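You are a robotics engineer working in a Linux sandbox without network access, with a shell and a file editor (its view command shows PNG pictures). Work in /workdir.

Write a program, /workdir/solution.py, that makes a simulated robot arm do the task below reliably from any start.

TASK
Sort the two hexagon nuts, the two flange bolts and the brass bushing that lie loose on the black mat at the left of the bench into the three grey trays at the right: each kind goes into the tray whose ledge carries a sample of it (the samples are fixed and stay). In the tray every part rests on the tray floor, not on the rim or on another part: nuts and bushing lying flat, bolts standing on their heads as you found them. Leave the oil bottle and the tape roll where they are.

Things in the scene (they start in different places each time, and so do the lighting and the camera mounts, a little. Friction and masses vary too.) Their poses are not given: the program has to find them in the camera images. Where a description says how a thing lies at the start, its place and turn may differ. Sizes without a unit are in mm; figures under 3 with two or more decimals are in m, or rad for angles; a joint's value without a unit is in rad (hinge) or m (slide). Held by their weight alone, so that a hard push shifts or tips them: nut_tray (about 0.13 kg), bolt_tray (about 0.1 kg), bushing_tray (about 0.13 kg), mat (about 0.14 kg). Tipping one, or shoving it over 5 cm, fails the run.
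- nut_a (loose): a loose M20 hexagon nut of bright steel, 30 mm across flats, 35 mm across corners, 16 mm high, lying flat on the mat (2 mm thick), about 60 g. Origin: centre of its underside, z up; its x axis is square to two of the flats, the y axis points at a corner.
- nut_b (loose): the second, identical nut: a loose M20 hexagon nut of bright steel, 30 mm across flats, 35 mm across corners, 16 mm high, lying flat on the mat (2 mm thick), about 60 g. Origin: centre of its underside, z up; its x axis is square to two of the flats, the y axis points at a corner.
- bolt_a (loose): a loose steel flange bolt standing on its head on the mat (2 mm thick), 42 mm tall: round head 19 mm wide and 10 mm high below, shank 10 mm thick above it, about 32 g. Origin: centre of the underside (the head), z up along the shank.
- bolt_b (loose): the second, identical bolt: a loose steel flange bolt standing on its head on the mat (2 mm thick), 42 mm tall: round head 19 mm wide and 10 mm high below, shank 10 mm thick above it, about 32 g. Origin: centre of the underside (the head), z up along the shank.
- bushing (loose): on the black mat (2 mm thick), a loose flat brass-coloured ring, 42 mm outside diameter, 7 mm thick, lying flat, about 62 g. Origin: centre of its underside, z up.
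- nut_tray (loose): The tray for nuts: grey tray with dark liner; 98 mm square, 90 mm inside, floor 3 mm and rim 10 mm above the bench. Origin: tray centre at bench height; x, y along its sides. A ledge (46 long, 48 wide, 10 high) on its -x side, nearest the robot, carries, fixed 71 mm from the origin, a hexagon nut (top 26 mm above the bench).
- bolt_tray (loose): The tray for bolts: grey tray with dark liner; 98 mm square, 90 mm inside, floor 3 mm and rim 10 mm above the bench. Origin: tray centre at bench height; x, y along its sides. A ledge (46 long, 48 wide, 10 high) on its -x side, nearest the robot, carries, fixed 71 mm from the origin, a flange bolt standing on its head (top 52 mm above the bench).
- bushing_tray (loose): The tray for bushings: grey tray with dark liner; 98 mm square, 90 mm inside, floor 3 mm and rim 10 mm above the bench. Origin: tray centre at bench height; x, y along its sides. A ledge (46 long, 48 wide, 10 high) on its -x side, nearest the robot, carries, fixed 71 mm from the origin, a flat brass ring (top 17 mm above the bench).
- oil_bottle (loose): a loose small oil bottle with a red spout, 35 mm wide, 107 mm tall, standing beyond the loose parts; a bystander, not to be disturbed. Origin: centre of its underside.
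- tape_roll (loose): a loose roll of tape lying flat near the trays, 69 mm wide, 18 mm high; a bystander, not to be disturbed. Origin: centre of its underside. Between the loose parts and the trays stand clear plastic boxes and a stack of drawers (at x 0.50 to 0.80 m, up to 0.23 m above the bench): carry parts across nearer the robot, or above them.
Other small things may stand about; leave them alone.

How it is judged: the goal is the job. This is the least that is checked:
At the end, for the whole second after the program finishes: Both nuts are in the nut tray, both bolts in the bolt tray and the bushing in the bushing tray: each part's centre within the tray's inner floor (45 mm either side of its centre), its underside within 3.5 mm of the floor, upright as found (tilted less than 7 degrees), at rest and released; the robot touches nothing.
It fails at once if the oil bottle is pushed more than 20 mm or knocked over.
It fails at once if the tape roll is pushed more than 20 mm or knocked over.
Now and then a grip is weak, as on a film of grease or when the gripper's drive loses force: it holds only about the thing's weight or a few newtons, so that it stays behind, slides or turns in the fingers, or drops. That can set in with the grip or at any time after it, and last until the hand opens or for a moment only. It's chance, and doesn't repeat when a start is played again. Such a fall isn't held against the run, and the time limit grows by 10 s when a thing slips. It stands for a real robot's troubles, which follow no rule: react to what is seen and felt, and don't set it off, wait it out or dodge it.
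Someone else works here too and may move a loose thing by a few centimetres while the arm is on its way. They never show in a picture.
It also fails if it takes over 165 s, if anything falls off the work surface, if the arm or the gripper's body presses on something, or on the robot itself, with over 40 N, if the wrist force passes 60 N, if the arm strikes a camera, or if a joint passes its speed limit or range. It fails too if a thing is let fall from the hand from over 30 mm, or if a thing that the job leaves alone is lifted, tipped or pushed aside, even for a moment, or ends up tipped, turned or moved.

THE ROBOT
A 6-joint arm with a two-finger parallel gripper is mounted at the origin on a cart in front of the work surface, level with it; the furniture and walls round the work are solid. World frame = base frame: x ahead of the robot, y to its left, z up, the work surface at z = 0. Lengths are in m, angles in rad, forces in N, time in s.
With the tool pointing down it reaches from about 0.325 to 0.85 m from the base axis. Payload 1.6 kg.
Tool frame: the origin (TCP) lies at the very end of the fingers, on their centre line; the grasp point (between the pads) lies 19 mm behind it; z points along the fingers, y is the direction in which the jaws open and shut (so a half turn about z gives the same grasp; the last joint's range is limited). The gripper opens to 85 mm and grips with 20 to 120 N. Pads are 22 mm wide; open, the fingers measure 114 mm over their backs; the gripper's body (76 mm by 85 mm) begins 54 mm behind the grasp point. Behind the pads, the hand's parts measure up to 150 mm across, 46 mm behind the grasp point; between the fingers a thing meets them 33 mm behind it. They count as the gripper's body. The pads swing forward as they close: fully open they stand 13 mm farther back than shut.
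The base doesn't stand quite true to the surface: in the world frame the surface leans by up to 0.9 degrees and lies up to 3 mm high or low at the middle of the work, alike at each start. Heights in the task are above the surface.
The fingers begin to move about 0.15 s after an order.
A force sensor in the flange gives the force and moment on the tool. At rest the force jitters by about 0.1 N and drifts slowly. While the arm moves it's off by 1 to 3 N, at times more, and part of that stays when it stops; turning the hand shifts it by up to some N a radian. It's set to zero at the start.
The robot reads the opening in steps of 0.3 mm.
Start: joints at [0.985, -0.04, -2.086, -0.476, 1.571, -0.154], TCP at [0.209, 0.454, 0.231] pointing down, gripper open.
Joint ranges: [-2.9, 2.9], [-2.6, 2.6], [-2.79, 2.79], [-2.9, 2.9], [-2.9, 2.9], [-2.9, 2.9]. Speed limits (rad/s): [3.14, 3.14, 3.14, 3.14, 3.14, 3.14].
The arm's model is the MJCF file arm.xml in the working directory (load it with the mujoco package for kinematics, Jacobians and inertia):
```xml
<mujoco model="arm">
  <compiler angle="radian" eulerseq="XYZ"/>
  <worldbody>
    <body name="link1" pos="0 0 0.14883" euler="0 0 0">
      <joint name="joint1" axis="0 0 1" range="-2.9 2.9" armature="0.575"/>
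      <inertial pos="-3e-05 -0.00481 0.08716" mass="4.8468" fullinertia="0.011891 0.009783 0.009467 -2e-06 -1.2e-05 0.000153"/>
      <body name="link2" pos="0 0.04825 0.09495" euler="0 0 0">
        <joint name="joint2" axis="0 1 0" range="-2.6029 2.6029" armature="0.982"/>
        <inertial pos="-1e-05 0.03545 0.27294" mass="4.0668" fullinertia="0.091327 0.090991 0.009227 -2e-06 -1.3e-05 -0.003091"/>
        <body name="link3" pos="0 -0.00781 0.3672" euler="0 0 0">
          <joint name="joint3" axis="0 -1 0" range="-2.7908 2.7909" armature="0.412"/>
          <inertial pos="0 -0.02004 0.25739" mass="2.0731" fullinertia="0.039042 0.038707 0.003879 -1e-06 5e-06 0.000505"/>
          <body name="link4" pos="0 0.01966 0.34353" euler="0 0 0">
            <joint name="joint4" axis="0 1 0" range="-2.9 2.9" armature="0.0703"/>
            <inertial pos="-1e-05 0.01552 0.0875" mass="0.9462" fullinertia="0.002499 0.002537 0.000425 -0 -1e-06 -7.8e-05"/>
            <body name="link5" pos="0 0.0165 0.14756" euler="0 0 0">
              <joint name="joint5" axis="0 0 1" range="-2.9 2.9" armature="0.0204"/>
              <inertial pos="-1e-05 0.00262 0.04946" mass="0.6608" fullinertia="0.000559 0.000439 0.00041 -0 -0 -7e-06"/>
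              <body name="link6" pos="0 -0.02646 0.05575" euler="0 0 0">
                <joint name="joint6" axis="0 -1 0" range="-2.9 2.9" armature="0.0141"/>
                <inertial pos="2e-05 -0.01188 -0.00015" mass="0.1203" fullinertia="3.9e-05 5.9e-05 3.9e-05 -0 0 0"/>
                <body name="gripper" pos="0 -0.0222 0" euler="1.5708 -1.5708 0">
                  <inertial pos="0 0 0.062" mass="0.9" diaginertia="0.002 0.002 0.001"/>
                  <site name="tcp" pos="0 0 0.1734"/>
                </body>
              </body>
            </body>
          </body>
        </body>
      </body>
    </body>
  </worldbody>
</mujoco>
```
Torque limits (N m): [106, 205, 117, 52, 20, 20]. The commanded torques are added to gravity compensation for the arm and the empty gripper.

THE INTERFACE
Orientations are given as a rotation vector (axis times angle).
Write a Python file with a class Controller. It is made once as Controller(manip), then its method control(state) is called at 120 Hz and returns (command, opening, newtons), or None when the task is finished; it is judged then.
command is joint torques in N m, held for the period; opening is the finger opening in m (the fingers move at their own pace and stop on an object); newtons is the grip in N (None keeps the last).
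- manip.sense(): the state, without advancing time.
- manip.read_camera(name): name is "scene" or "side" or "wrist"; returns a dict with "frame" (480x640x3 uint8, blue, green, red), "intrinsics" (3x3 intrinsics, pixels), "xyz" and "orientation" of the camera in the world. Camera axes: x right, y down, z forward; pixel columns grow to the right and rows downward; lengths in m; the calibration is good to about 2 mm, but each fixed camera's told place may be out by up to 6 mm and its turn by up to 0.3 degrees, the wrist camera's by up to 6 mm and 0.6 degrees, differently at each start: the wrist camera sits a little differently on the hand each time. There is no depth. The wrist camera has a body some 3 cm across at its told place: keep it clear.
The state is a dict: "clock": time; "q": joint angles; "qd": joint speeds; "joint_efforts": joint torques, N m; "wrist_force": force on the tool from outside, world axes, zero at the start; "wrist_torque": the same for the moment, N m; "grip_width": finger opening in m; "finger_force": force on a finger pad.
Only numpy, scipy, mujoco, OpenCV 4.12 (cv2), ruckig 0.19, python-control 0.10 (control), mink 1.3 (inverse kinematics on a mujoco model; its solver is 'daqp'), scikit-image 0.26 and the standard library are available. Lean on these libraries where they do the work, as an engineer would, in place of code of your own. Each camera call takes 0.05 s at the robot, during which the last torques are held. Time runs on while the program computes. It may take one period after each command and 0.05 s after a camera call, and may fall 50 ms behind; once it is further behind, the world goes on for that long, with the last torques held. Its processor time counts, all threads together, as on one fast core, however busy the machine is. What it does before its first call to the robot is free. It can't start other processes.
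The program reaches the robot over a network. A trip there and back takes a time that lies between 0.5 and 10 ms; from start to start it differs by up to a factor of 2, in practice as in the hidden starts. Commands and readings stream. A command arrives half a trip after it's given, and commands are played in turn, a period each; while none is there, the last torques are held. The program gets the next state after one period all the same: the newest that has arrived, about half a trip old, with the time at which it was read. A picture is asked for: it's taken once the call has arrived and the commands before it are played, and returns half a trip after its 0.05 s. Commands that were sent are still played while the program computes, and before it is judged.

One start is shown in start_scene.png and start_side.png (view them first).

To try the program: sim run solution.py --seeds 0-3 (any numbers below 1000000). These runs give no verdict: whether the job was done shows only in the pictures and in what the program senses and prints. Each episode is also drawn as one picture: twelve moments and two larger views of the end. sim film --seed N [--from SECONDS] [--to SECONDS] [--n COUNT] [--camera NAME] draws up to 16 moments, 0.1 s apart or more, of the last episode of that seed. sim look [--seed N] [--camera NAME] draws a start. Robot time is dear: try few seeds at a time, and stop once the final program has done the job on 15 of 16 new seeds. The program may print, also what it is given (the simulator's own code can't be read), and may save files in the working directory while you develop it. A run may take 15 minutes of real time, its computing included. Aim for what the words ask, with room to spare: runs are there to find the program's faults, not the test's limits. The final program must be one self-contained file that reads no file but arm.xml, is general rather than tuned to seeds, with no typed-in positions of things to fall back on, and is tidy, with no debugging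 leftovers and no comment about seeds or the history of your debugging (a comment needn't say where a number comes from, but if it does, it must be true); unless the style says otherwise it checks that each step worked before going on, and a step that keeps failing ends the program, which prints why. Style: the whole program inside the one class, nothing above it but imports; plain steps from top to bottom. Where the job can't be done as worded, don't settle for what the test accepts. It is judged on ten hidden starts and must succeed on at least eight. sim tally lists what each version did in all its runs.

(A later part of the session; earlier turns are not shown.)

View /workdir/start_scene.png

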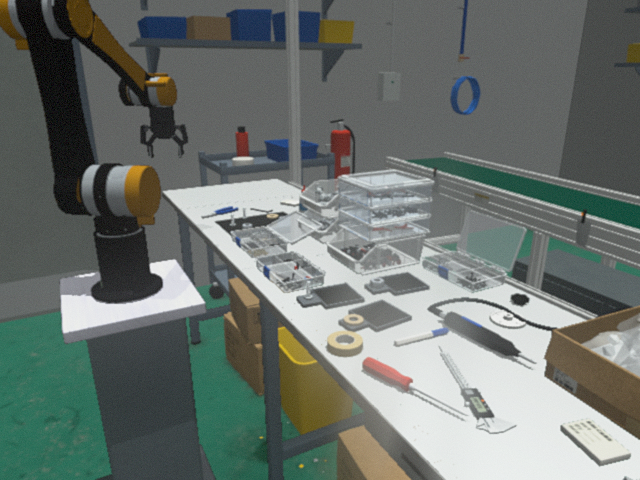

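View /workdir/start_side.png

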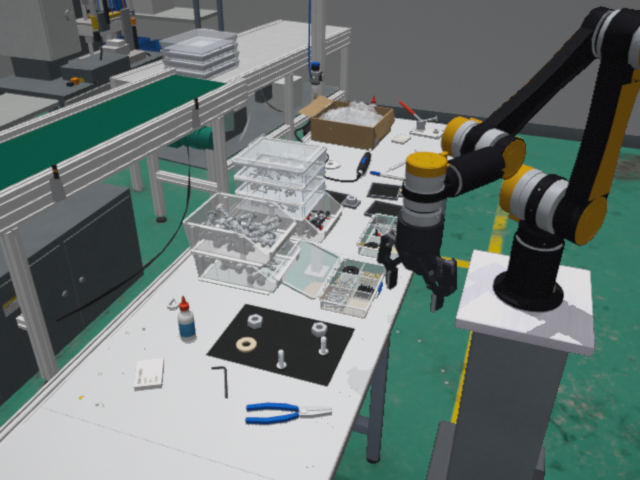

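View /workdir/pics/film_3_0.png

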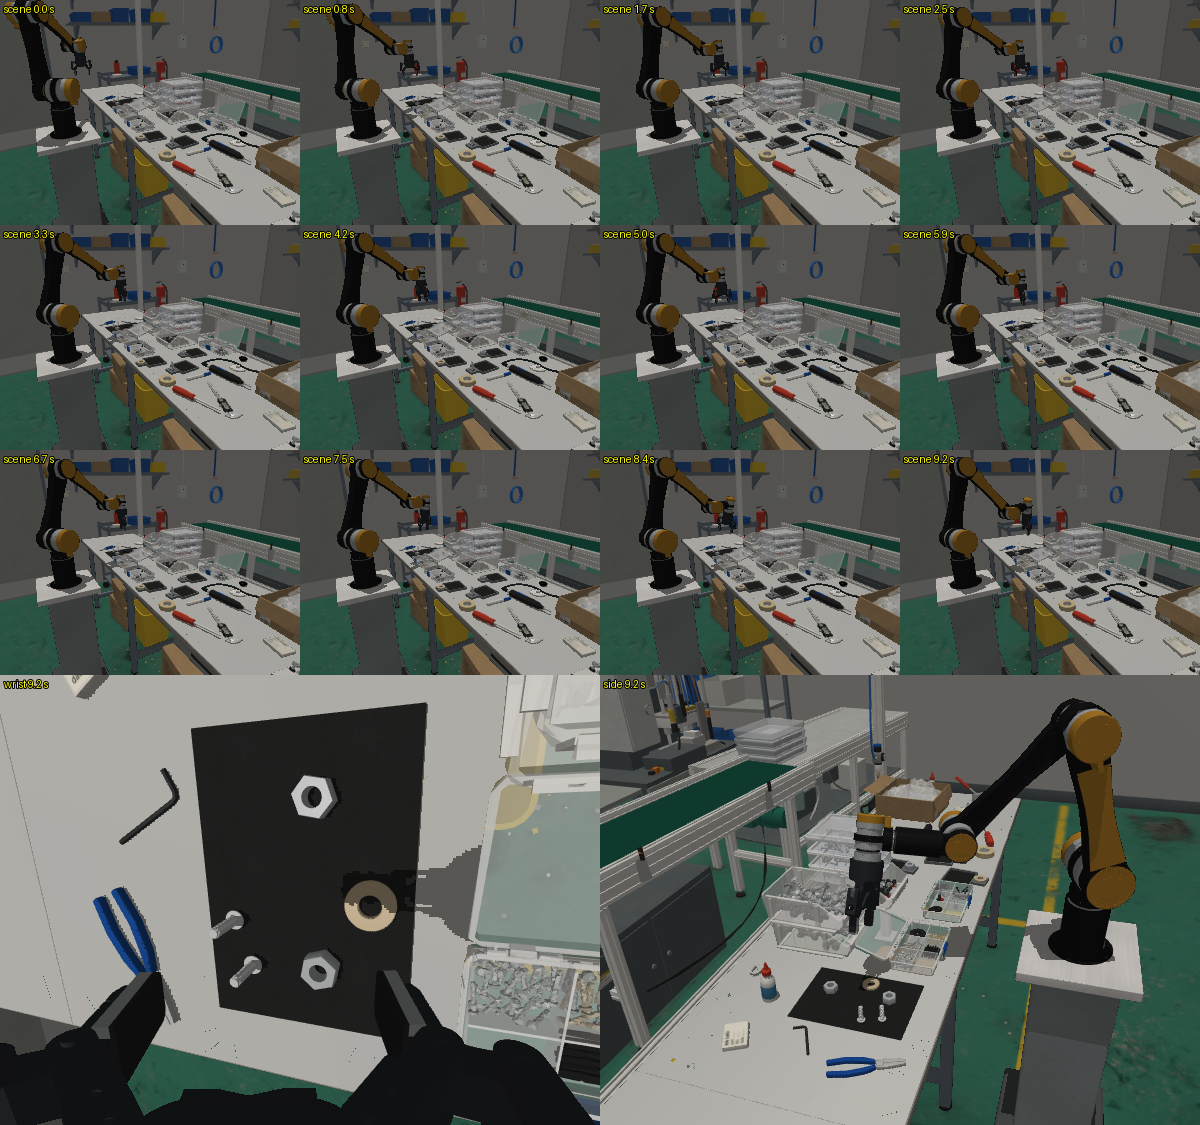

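```bash
cd /workdir; python3 - <<'E'
t=open('dev/p1.py').read()
t=t.replace("        return next(s.g,None)","        if np.linalg.norm(st['wrist_force'])>35:\n            pickle.dump((s.pics,np.array(s.log)),open('dev/abort.pkl','wb')); return None\n        return next(s.g,None)")
open('dev/p1.py','w').write(t)
E
sim run dev/p1.py --seeds 0
cat > dev/pl.py <<'E'
import sys,pickle,numpy as np,matplotlib; matplotlib.use('Agg'); import matplotlib.pyplot as P
_,L=pickle.load(open(sys.argv[1],'rb'))[:2]
if len(sys.argv)>2: L=L[(L[:,0]>float(sys.argv[2]))&(L[:,0]<float(sys.argv[3]))]
t=L[:,0]; q,qd,qdd,qm,qdm,tau,ff=[L[:,1+6*i:7+6*i] for i in range(7)]
f,a=P.subplots(7,3,figsize=(18,14))
for j in range(6):
    a[j,0].plot(t,1e3*(q-qm-.008*qd)[:,j]); a[j,1].plot(t,qd[:,j],t,qdm[:,j]); a[j,2].plot(t,(tau-ff)[:,j])
a[6,0].plot(t,L[:,43:46]); a[6,1].plot(t[1:],np.diff(t)); a[6,2].plot(t,L[:,46]*1e3,t,L[:,47])
[x.grid() for x in a.flat]
P.tight_layout(); P.savefig('dev/pl.png',dpi=90)
E
python3 dev/pl.py dev/abort.pkl
```

View /workdir/dev/pl.png

```text
seed 0: ran (9.92 s)
  peaks (forces smoothed over 0.04 s; joint_speed as a share of its limit): {'wrist_N': 19.77, 'joint_speed': 0.55}
seed 0 drawn, picture: /workdir/pics/film_4_0.png
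1 run
```

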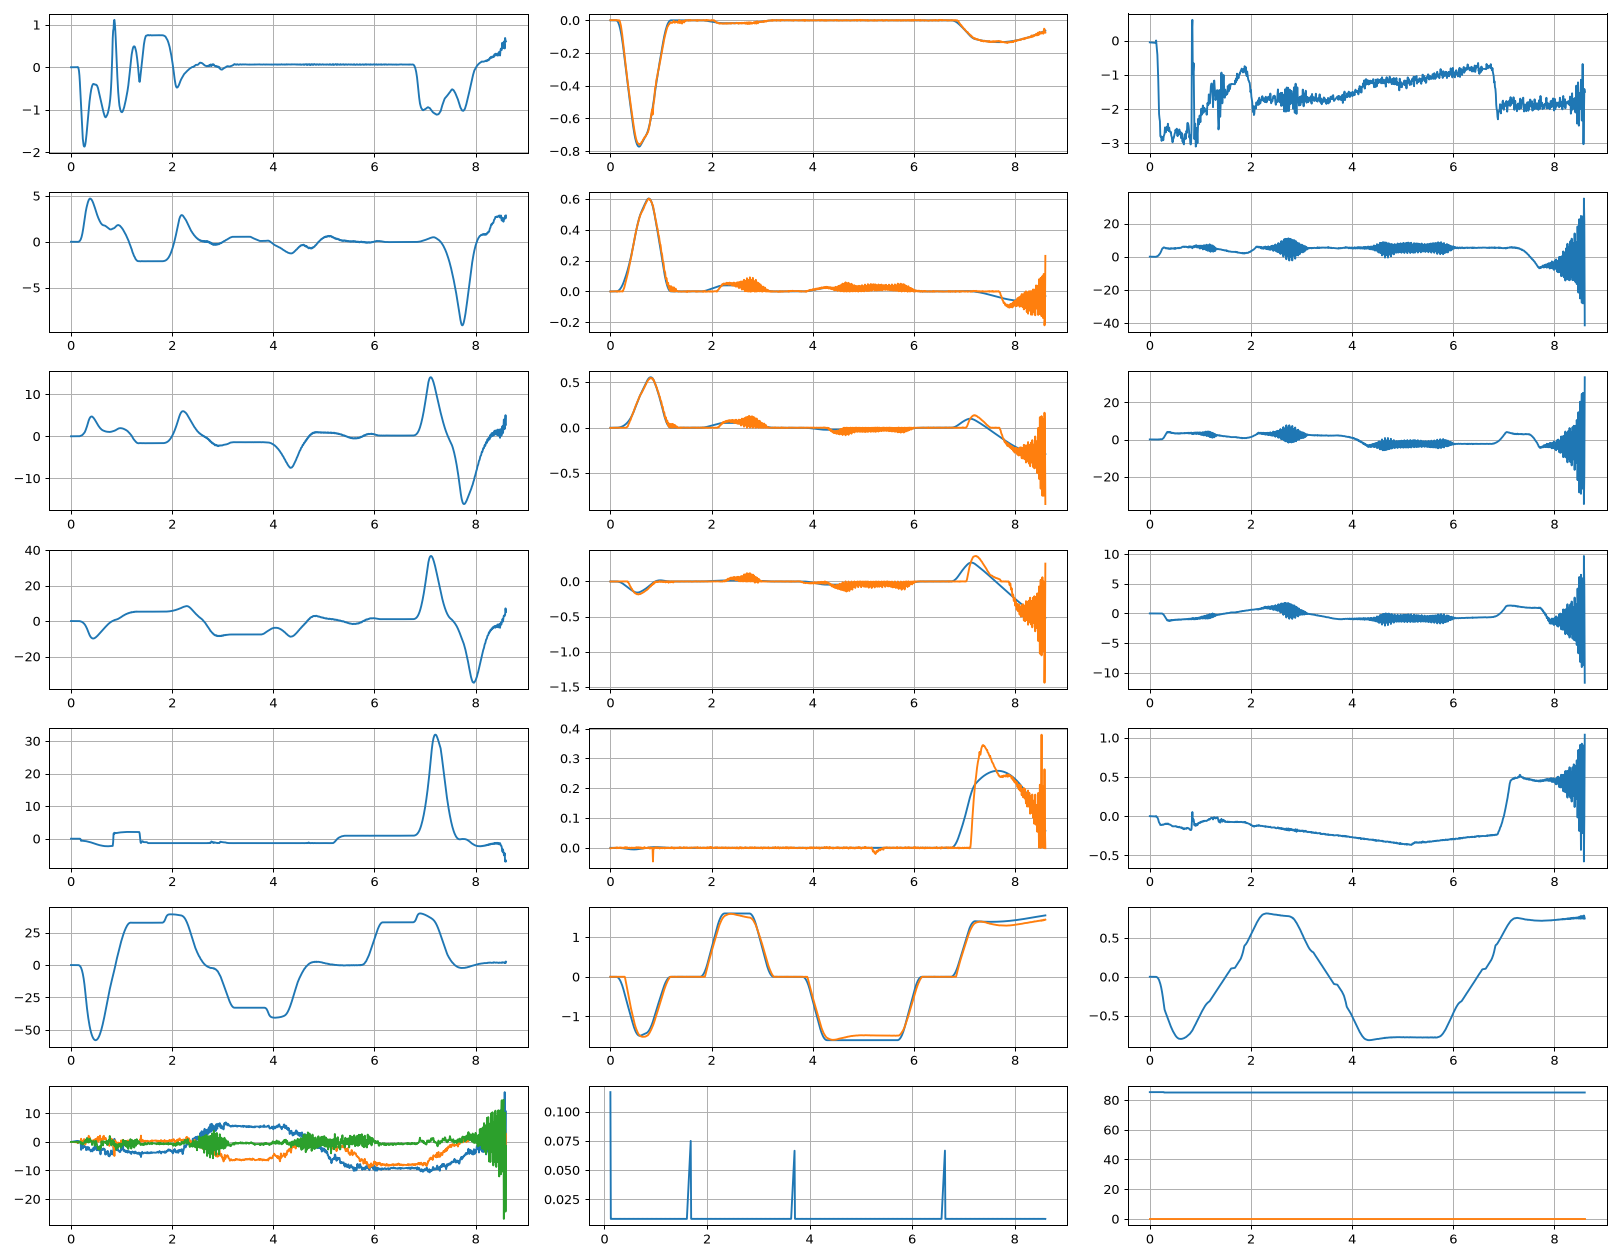

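```bash
cd /workdir; python3 dev/pl.py dev/abort.pkl 8.0 8.7; python3 -c "
import pickle,numpy as np,mujoco
np.set_printoptions(precision=4,suppress=True,linewidth=150)
_,L=pickle.load(open('dev/abort.pkl','rb'));t=L[:,0]
q,qd,qdd,qm,qdm,tau,ff=[L[:,1+6*i:7+6*i] for i in range(7)]
print(np.diff(t)[100:120])
k=(t>5)&(t<5.6); print(np.polyfit(t[k],qm[k,5],1),qdm[k,5].mean(), np.diff(qm[k,5])[:20]*120,qdm[k,5][:20])
k=(t>3.4)&(t<3.6); print(qm[k].std(0)*1e3,qdm[k].std(0))
m=mujoco.MjModel.from_xml_path('arm.xml'); d=mujoco.MjData(m); d.qpos[:]=qm[-1]; mujoco.mj_forward(m,d)
M=np.zeros((6,6))
for i in range(6): mujoco.mj_mulM(m,d,M[i],np.eye(6)[i])
print(M,mujoco.__version__)
"
```

View /workdir/dev/pl.png

```text
[0.0083 0.0083 0.0084 0.0083 0.0083 0.0084 0.0083 0.0083 0.0084 0.0083 0.0083 0.0084 0.0083 0.0083 0.0084 0.0083 0.0083 0.0084 0.0083 0.0083]
[-1.5975  7.0016] -1.4814601206550961 [-1.5994 -1.5779 -1.5853 -1.5987 -1.604  -1.5896 -1.5877 -1.5936 -1.602  -1.5698 -1.5974 -1.6042 -1.5774 -1.5847 -1.6017 -1.6067 -1.601  -1.5945
 -1.6012 -1.5762] [-1.478  -1.4788 -1.4759 -1.474  -1.4745 -1.4769 -1.4775 -1.4766 -1.4758 -1.478  -1.4784 -1.4758 -1.4765 -1.4773 -1.4752 -1.4771 -1.481  -1.4813
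 -1.4783 -1.4793]
[0.0017 0.0299 0.0053 0.004  0.0024 0.0013] [0.0008 0.0013 0.0011 0.0012 0.0012 0.0009]
[[ 1.6309 -0.1182 -0.0704  0.0097  0.0556 -0.001 ]
 [-0.1182  2.4378 -0.6288  0.2352 -0.0195  0.0003]
 [-0.0704 -0.6288  1.2416 -0.2168  0.0153 -0.0003]
 [ 0.0097  0.2352 -0.2168  0.1603 -0.0069  0.0004]
 [ 0.0556 -0.0195  0.0153 -0.0069  0.0341  0.    ]
 [-0.001   0.0003 -0.0003  0.0004  0.      0.0152]] 3.10.0
```

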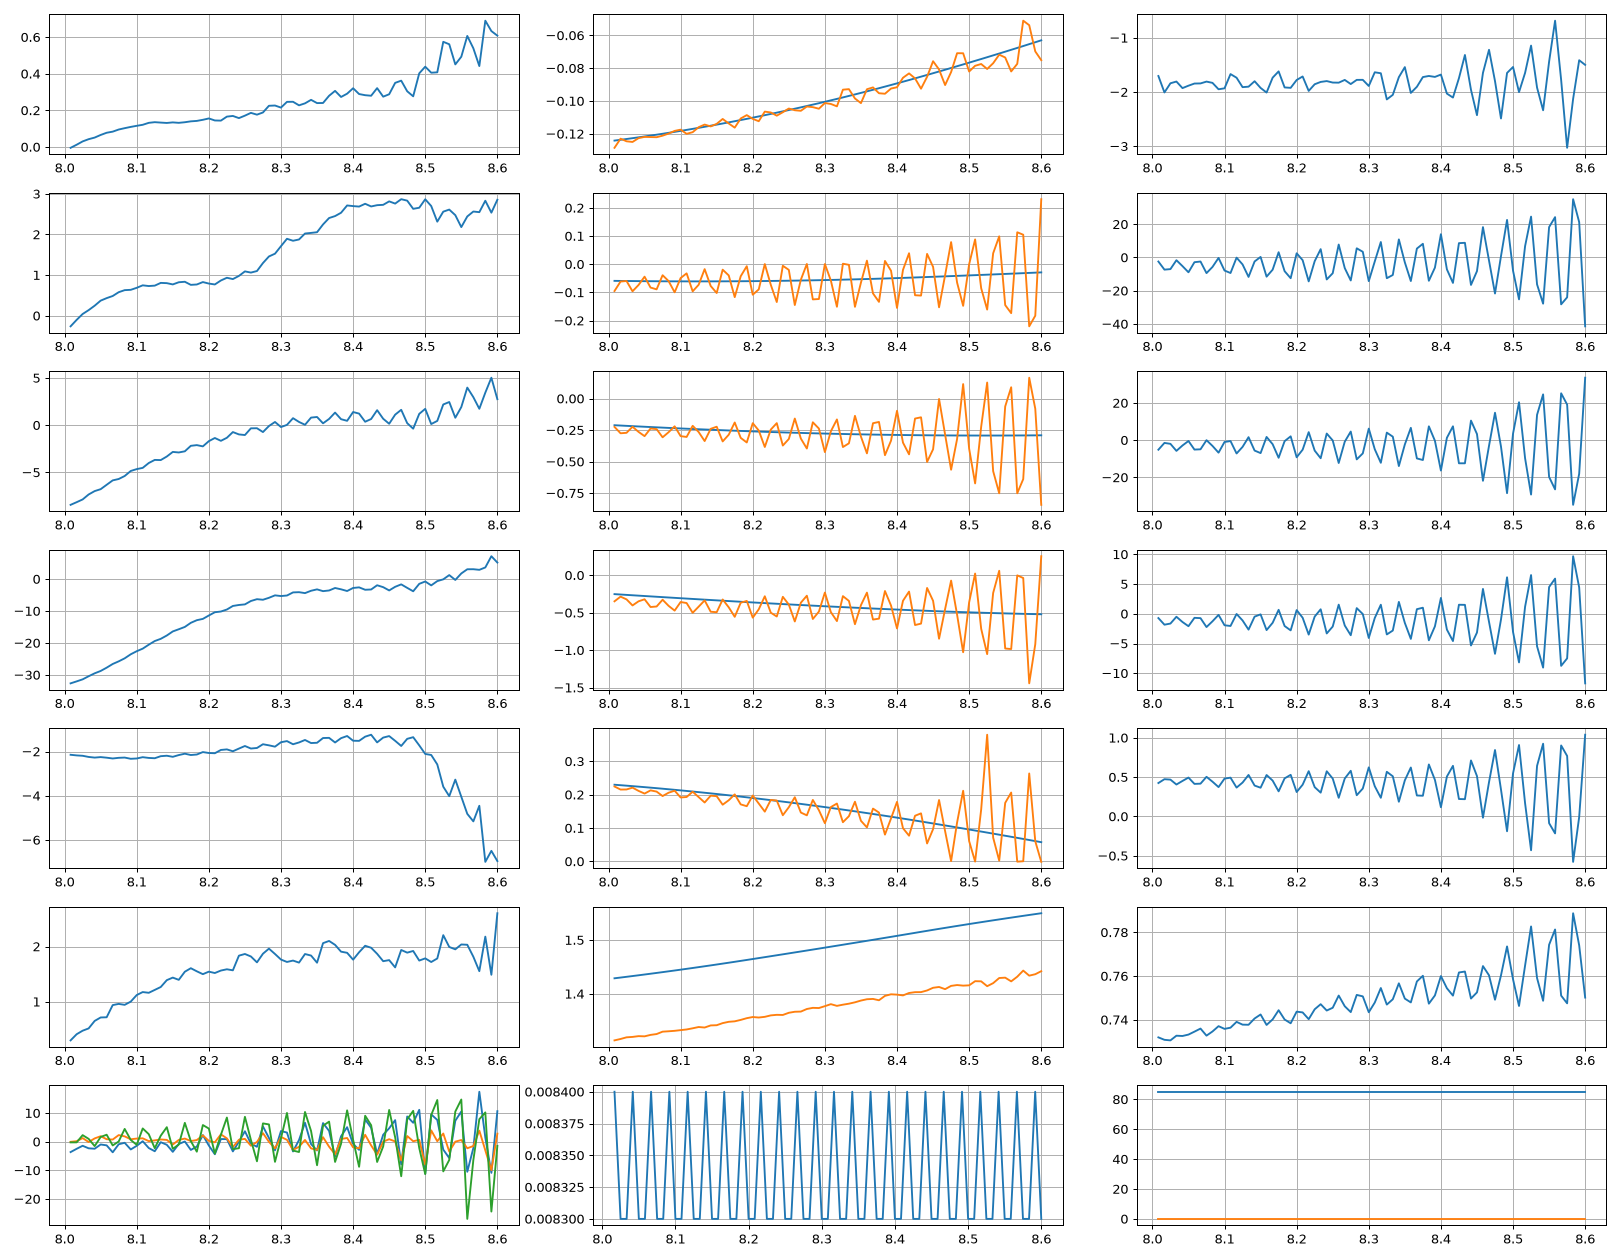

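```bash
cd /workdir; python3 - <<'E'
t=open('dev/p1.py').read()
t=t.replace("""        s.I+=M@e*400*5/120
        tau=M@(qdd+400*e+36*ed)+d.qfrc_bias+s.I
""","""        KP=np.array([750,1200,600,110,30,16]);KD=np.array([32,50,22,3.5,1,.6]);FC=np.array([1.7,5,2.8,.95,.42,.45]);FV=np.array([1.3,2,1.5,.4,.2,.2])
        s.I=np.clip(s.I+KP*e*4/120,-FC,FC)
        tau=M@qdd+KP*e+KD*ed+d.qfrc_bias+s.I+FV*qd+FC*np.clip(qd/.01+.6*np.tanh(e/.001),-1,1)
""")
open('dev/p1.py','w').write(t)
E
rm dev/abort.pkl; sim run dev/p1.py --seeds 0-1; ls dev; python3 dev/pl.py $(ls dev/p1_*|head -1)
python3 -c "
import sys,glob;sys.path.insert(0,'dev')
from m import *
for k,f in enumerate(sorted(glob.glob('dev/p1_*.pkl'))):
    P,L=pickle.load(open(f,'rb')); sheet([c['frame'] for c in P[2:8]+P[10:]],3,'dev/s%d.png'%k)"
```

View /workdir/dev/pl.png

View /workdir/dev/s0.png

View /workdir/dev/s1.png

```text
seed 0: ran (22.05 s)
  peaks (forces smoothed over 0.04 s; joint_speed as a share of its limit): {'wrist_N': 2.06, 'joint_speed': 0.51}
seed 1: ran (22.05 s)
  peaks (forces smoothed over 0.04 s; joint_speed as a share of its limit): {'wrist_N': 2.13, 'joint_speed': 0.51}
seed 0 drawn, picture: /workdir/pics/film_6_0.png
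seed 1 drawn, picture: /workdir/pics/film_6_1.png
2 run
m.py
p0.pkl
p0.py
p1.py
p1_10871.pkl
p1_9098.pkl
pl.png
pl.py
top.png
top.py
```

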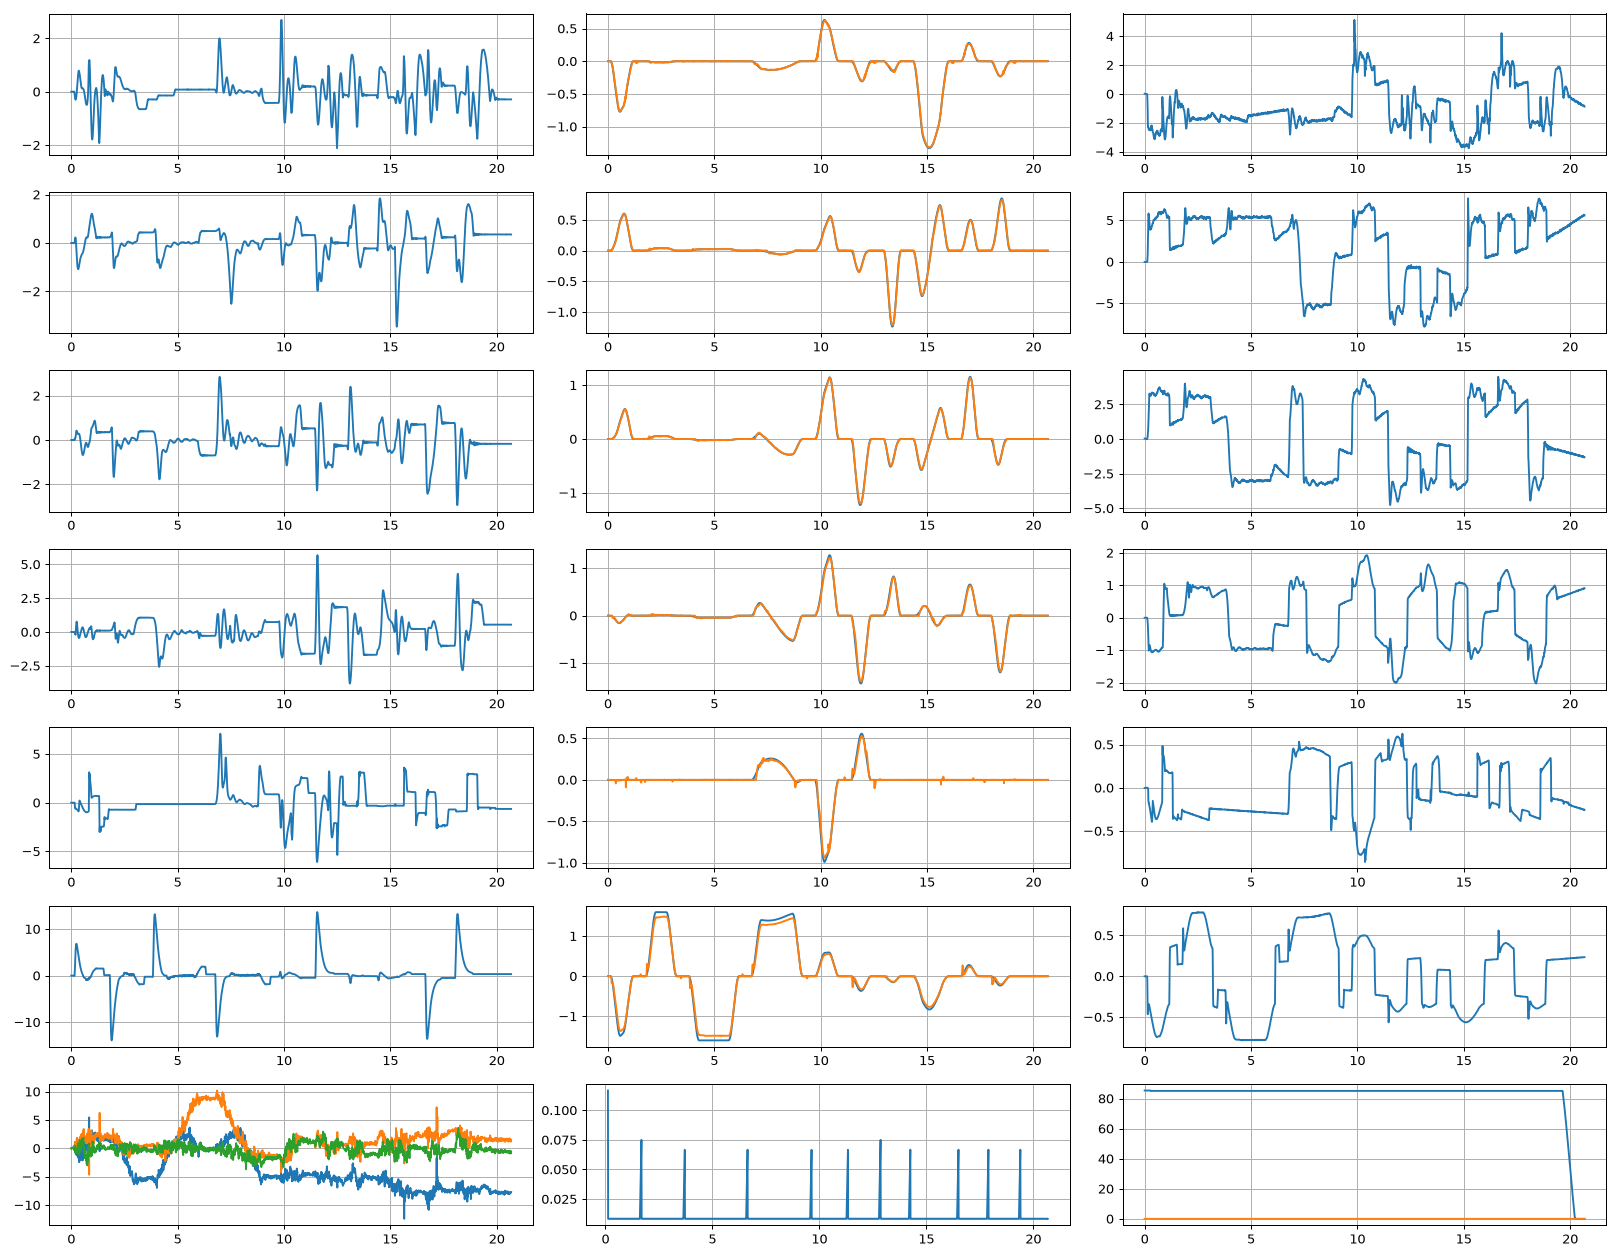

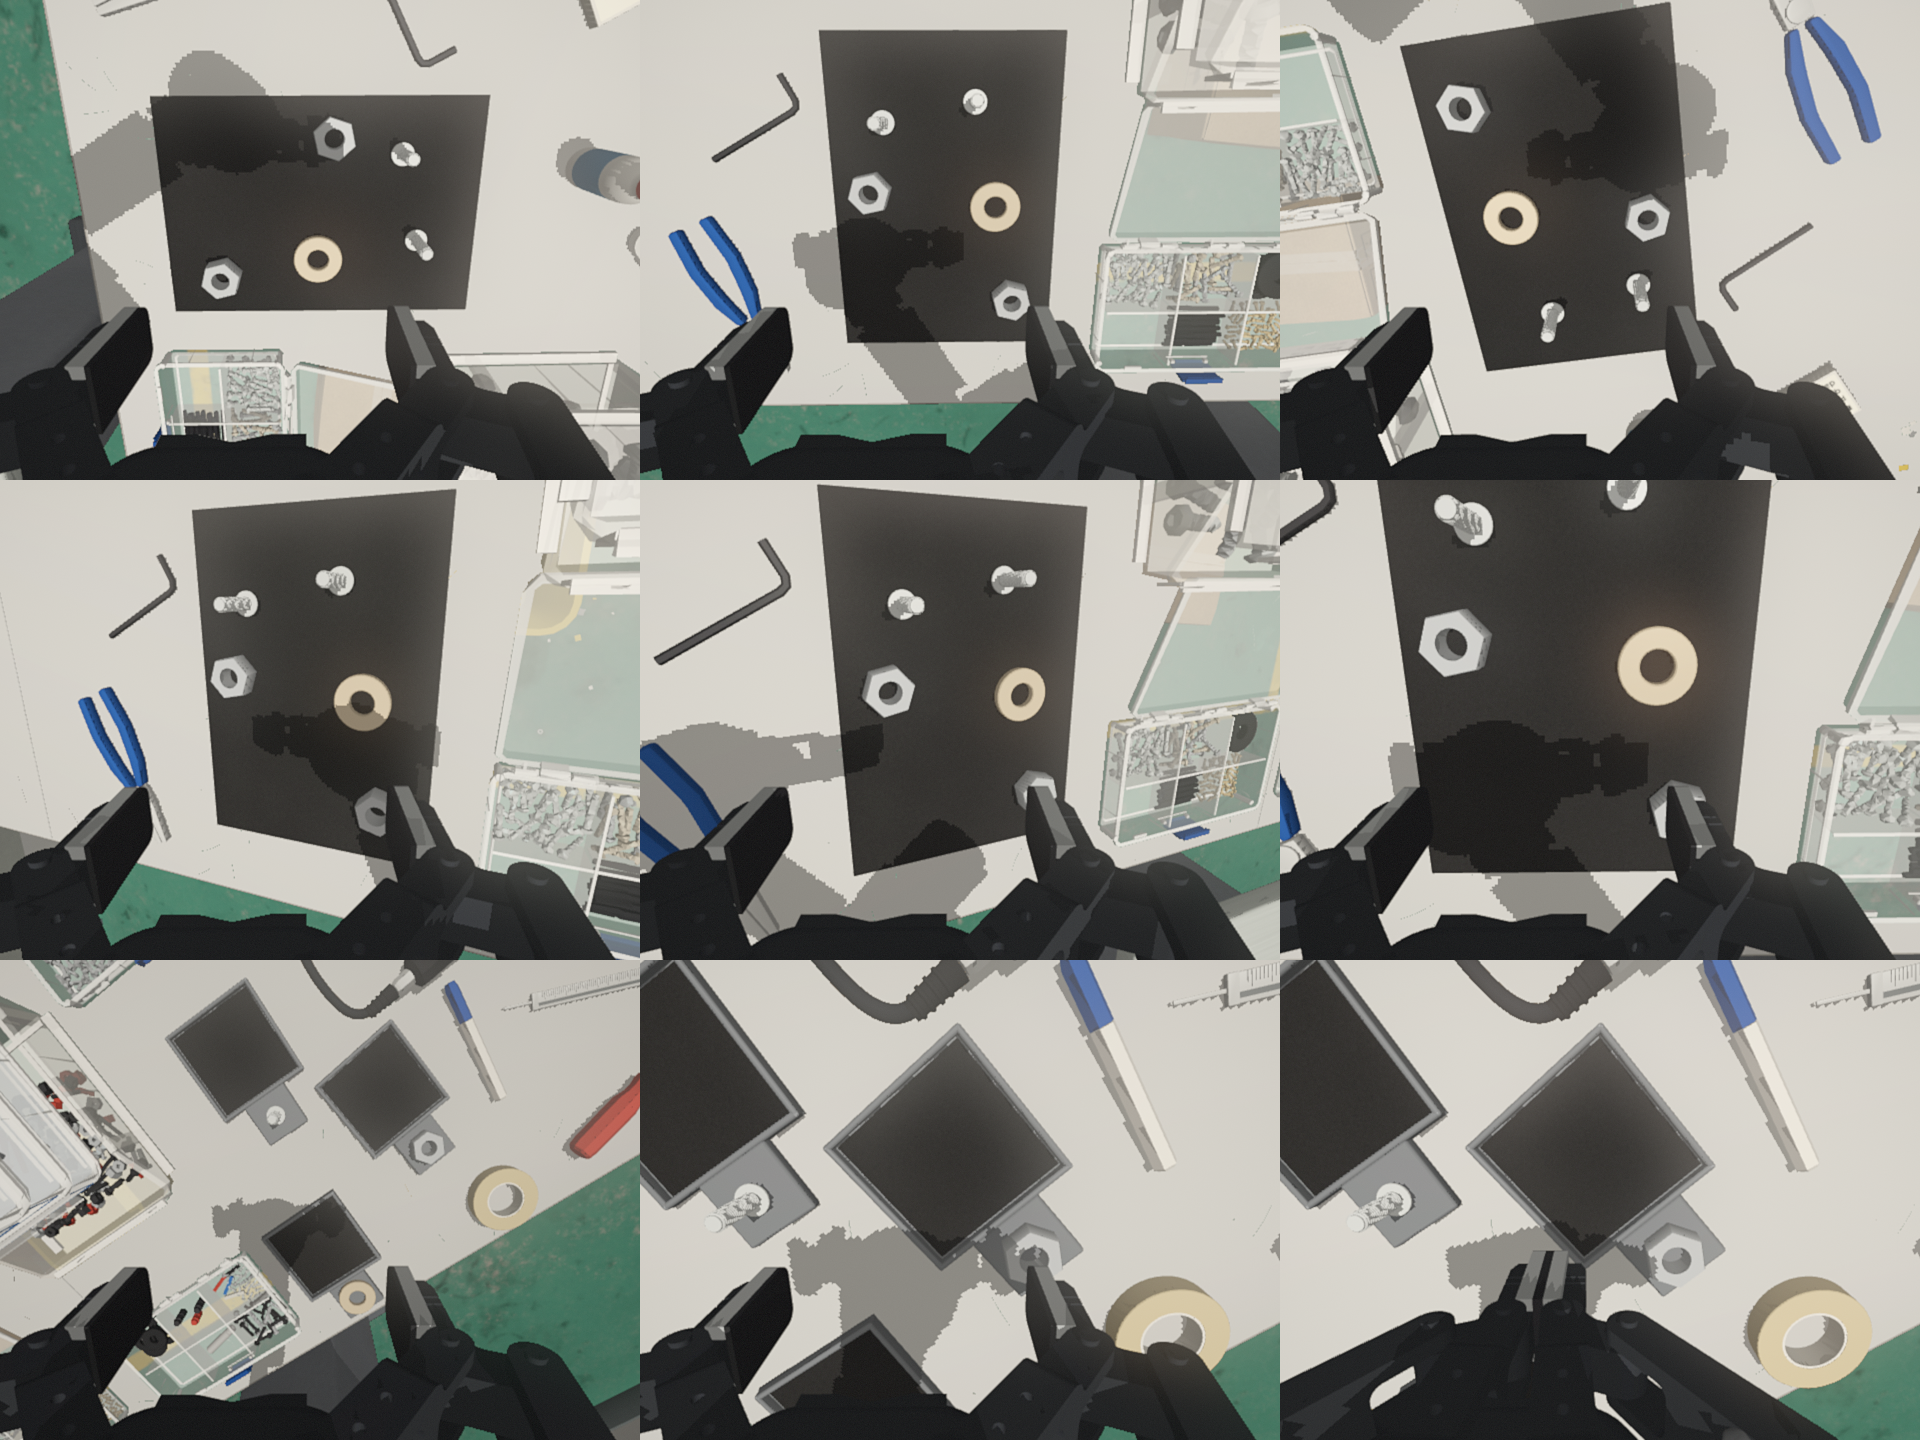

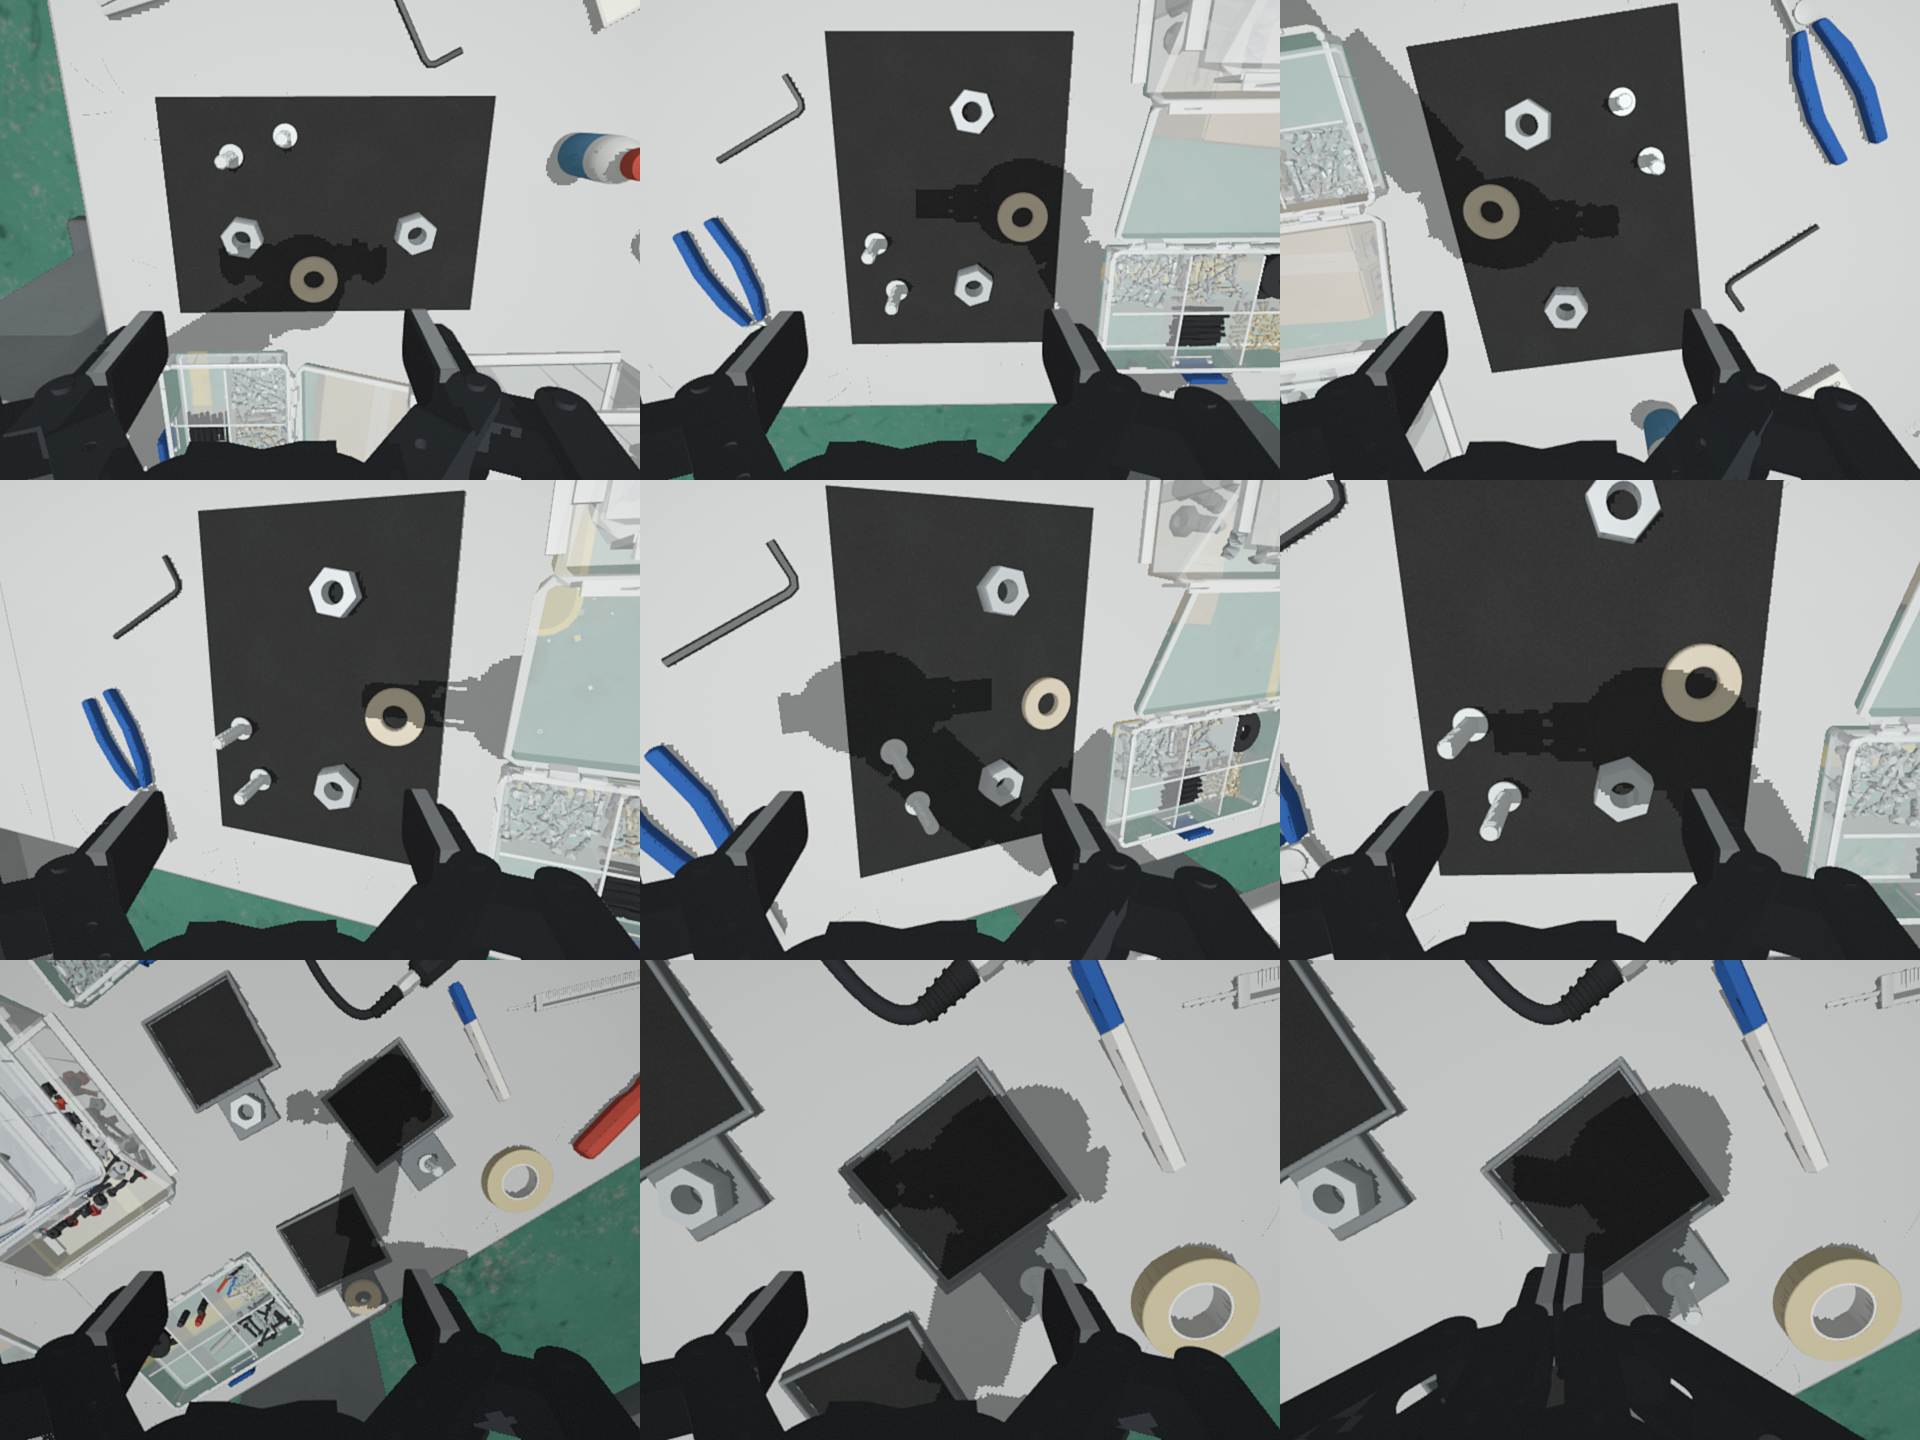

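```bash
cd /workdir; cat > dev/ba.py <<'E'
import numpy as np,cv2,pickle,glob,time
from scipy.spatial.transform import Rotation as Rot
from scipy.optimize import least_squares
from scipy.ndimage import map_coordinates
np.set_printoptions(precision=2,suppress=True,linewidth=170)
def proj(c,x,P):
    R=Rot.from_rotvec(c['orientation']).as_matrix(); p=c['xyz']+R@x[:3]; R=R@Rot.from_rotvec(x[3:6]).as_matrix()
    Q=(P-p)@R; n=Q[:,:2]/Q[:,2:]; n=n*(1+x[14]+x[15]*(n**2).sum(1,keepdims=True))
    K=c['intrinsics']; return n*K[0,0]+K[:2,2]+x[16:18]*400
t=np.linspace(-.9,.9,20); o=np.ones(20)
U=np.vstack([np.c_[t,o],np.c_[t,-o],np.c_[o,t],np.c_[-o,t]]); N=np.repeat([[0,1],[0,-1],[1,0],[-1,0]],20,0)
def mat(x,U): return Rot.from_rotvec(x[9:12]).apply(np.c_[U*x[12:14],0*U[:,0]])+x[6:9]
for f in sorted(glob.glob('dev/p1_*.pkl')):
    P,L=pickle.load(open(f,'rb'))
    for c in P[2:10:2]:
        p,R=c['tool']; print(1e3*R.T@(c['xyz']-p),1e3*Rot.from_matrix(R.T@Rot.from_rotvec(c['orientation']).as_matrix()).as_rotvec())
    for nf,V in [(14,P[2:8]),(15,P[2:8]),(16,P[2:8]),(18,P[2:8]),(14,P[4:7]),(18,P[4:7]),(18,[P[2]]+P[4:7])]:
        x=np.zeros(18); x[6:9]=.487,.379,.002; x[12:14]=.133,.093
        for w in (20,6,4):
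            obs=[]
            for c in V:
                g=cv2.GaussianBlur(c['frame'].mean(2),(0,0),.8)
                a=proj(c,x,mat(x,U)); tg=proj(c,x,mat(x,U+.01*N[:,::-1]))-a; n=np.c_[tg[:,1],-tg[:,0]]; n/=np.linalg.norm(n,axis=1)[:,None]
                n*=np.sign(((proj(c,x,mat(x,U+.01*N))-a)*n).sum(1))[:,None]
                s=np.arange(-w,w,.125); S=a[:,None]+s[:,None]*n[:,None]; v=map_coordinates(g,[S[...,1],S[...,0]],order=3,mode='nearest')
                d=v[:,8:]-v[:,:-8]; k=d.argmax(1); e=a+s[k+4,None]*n
                ok=(d.max(1)>15)&(e[:,1]>5)&((e[:,1]<295)|((e[:,0]>190)&(e[:,0]<360)&(e[:,1]<400)))
                obs.append((c,U[ok],e[ok],n[ok]))
            def res(y):
                z=np.r_[y,np.zeros(18-nf)]
                return np.concatenate([((proj(c,z,mat(z,u))-e)*n).sum(1) for c,u,e,n in obs])
            r=least_squares(res,x[:nf],loss='cauchy',f_scale=w/8,x_scale=.01); x[:nf]=r.x
        print(nf,len(V),x*1e3,np.median(abs(r.fun)).round(3))
E
python3 dev/ba.py
```

```text
[  74.49   13.94 -143.51] [-230.59 -229.38 1558.8 ]
[  74.52   13.91 -143.52] [-230.6  -229.36 1558.75]
[  74.52   13.91 -143.52] [-230.58 -229.37 1558.75]
[  74.52   13.91 -143.51] [-230.6  -229.37 1558.75]
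14 6 [  4.05  -1.85   1.95   2.13   0.88   3.67 490.01 372.98   6.67   9.     6.68  -0.18 134.59  94.64   0.     0.     0.     0.  ] 0.115
15 6 [  4.09  -1.8    1.95   2.2    0.77   3.72 490.02 372.98   6.73   8.89   6.77  -0.27 134.73  94.74  -1.29   0.     0.     0.  ] 0.106
16 6 [  4.09  -1.8    1.94   2.21   0.76   3.74 490.02 372.98   6.72   8.88   6.82  -0.3  134.72  94.74  -1.25   0.23   0.     0.  ] 0.101
18 6 [  4.12  -1.81   1.81   2.53   0.48   3.94 490.01 372.97   6.74   8.89   6.7   -0.51 134.77  94.77  -1.33   0.87  -0.23  -0.4 ] 0.096
14 3 [  4.26  -1.86   3.16   2.32   0.07   3.68 490.01 373.01   6.62   9.67   6.24  -0.38 134.08  94.32   0.     0.     0.     0.  ] 0.019
18 3 [  4.34  -2.07   2.84   3.37   0.22   3.42 490.   372.96   6.81   9.69   6.19  -0.09 134.62  94.7   -3.53   0.81   0.23  -2.05] 0.03
18 4 [  4.11  -2.18   2.84   3.34   0.66   3.67 490.01 372.96   6.86   9.17   6.36  -0.17 134.84  94.82  -5.    -0.22  -0.08  -2.47] 0.028
[  74.49   13.93 -143.51] [-230.6  -229.39 1558.81]
[  74.52   13.91 -143.51] [-230.6  -229.36 1558.75]
[  74.52   13.91 -143.52] [-230.58 -229.37 1558.75]
[  74.52   13.91 -143.51] [-230.6  -229.37 1558.76]
14 6 [ -2.57  -2.94   3.     1.97   6.5    4.93 489.93 372.8    6.24  10.97   5.87  -0.06 134.53  94.66   0.     0.     0.     0.  ] 0.113
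15 6 [ -2.56  -2.87   2.94   2.1    6.52   4.87 489.93 372.78   6.33  10.94   5.8   -0.08 134.77  94.83  -1.9    0.     0.     0.  ] 0.107
16 6 [ -2.53  -2.9    3.19   1.95   6.44   5.06 489.93 372.78   6.35  10.97   5.66  -0.3  134.79  94.83  -2.29  -2.66   0.     0.  ] 0.108
18 6 [ -2.53  -2.89   3.18   1.55   4.21   6.35 489.9  372.78   6.29  11.06   5.79  -1.78 134.76  94.81  -2.11  -1.71  -2.34   0.53] 0.109
14 3 [ -1.74  -2.93   0.83   1.71   4.14   4.25 489.93 372.61   6.37  13.82   5.45  -0.16 135.47  95.37   0.     0.     0.     0.  ] 0.119
18 3 [ -2.76  -3.2    3.06   1.23   3.84   5.15 489.89 372.73   6.38  11.53   5.24  -0.66 135.16  95.09  -4.45  -2.1   -3.56  -0.01] 0.111
18 4 [ -3.24  -3.18   4.72   1.37   5.28   4.78 489.9  372.82   6.22  10.72   5.19   0.28 134.35  94.53  -3.37  -2.93  -3.52   0.19] 0.115
```

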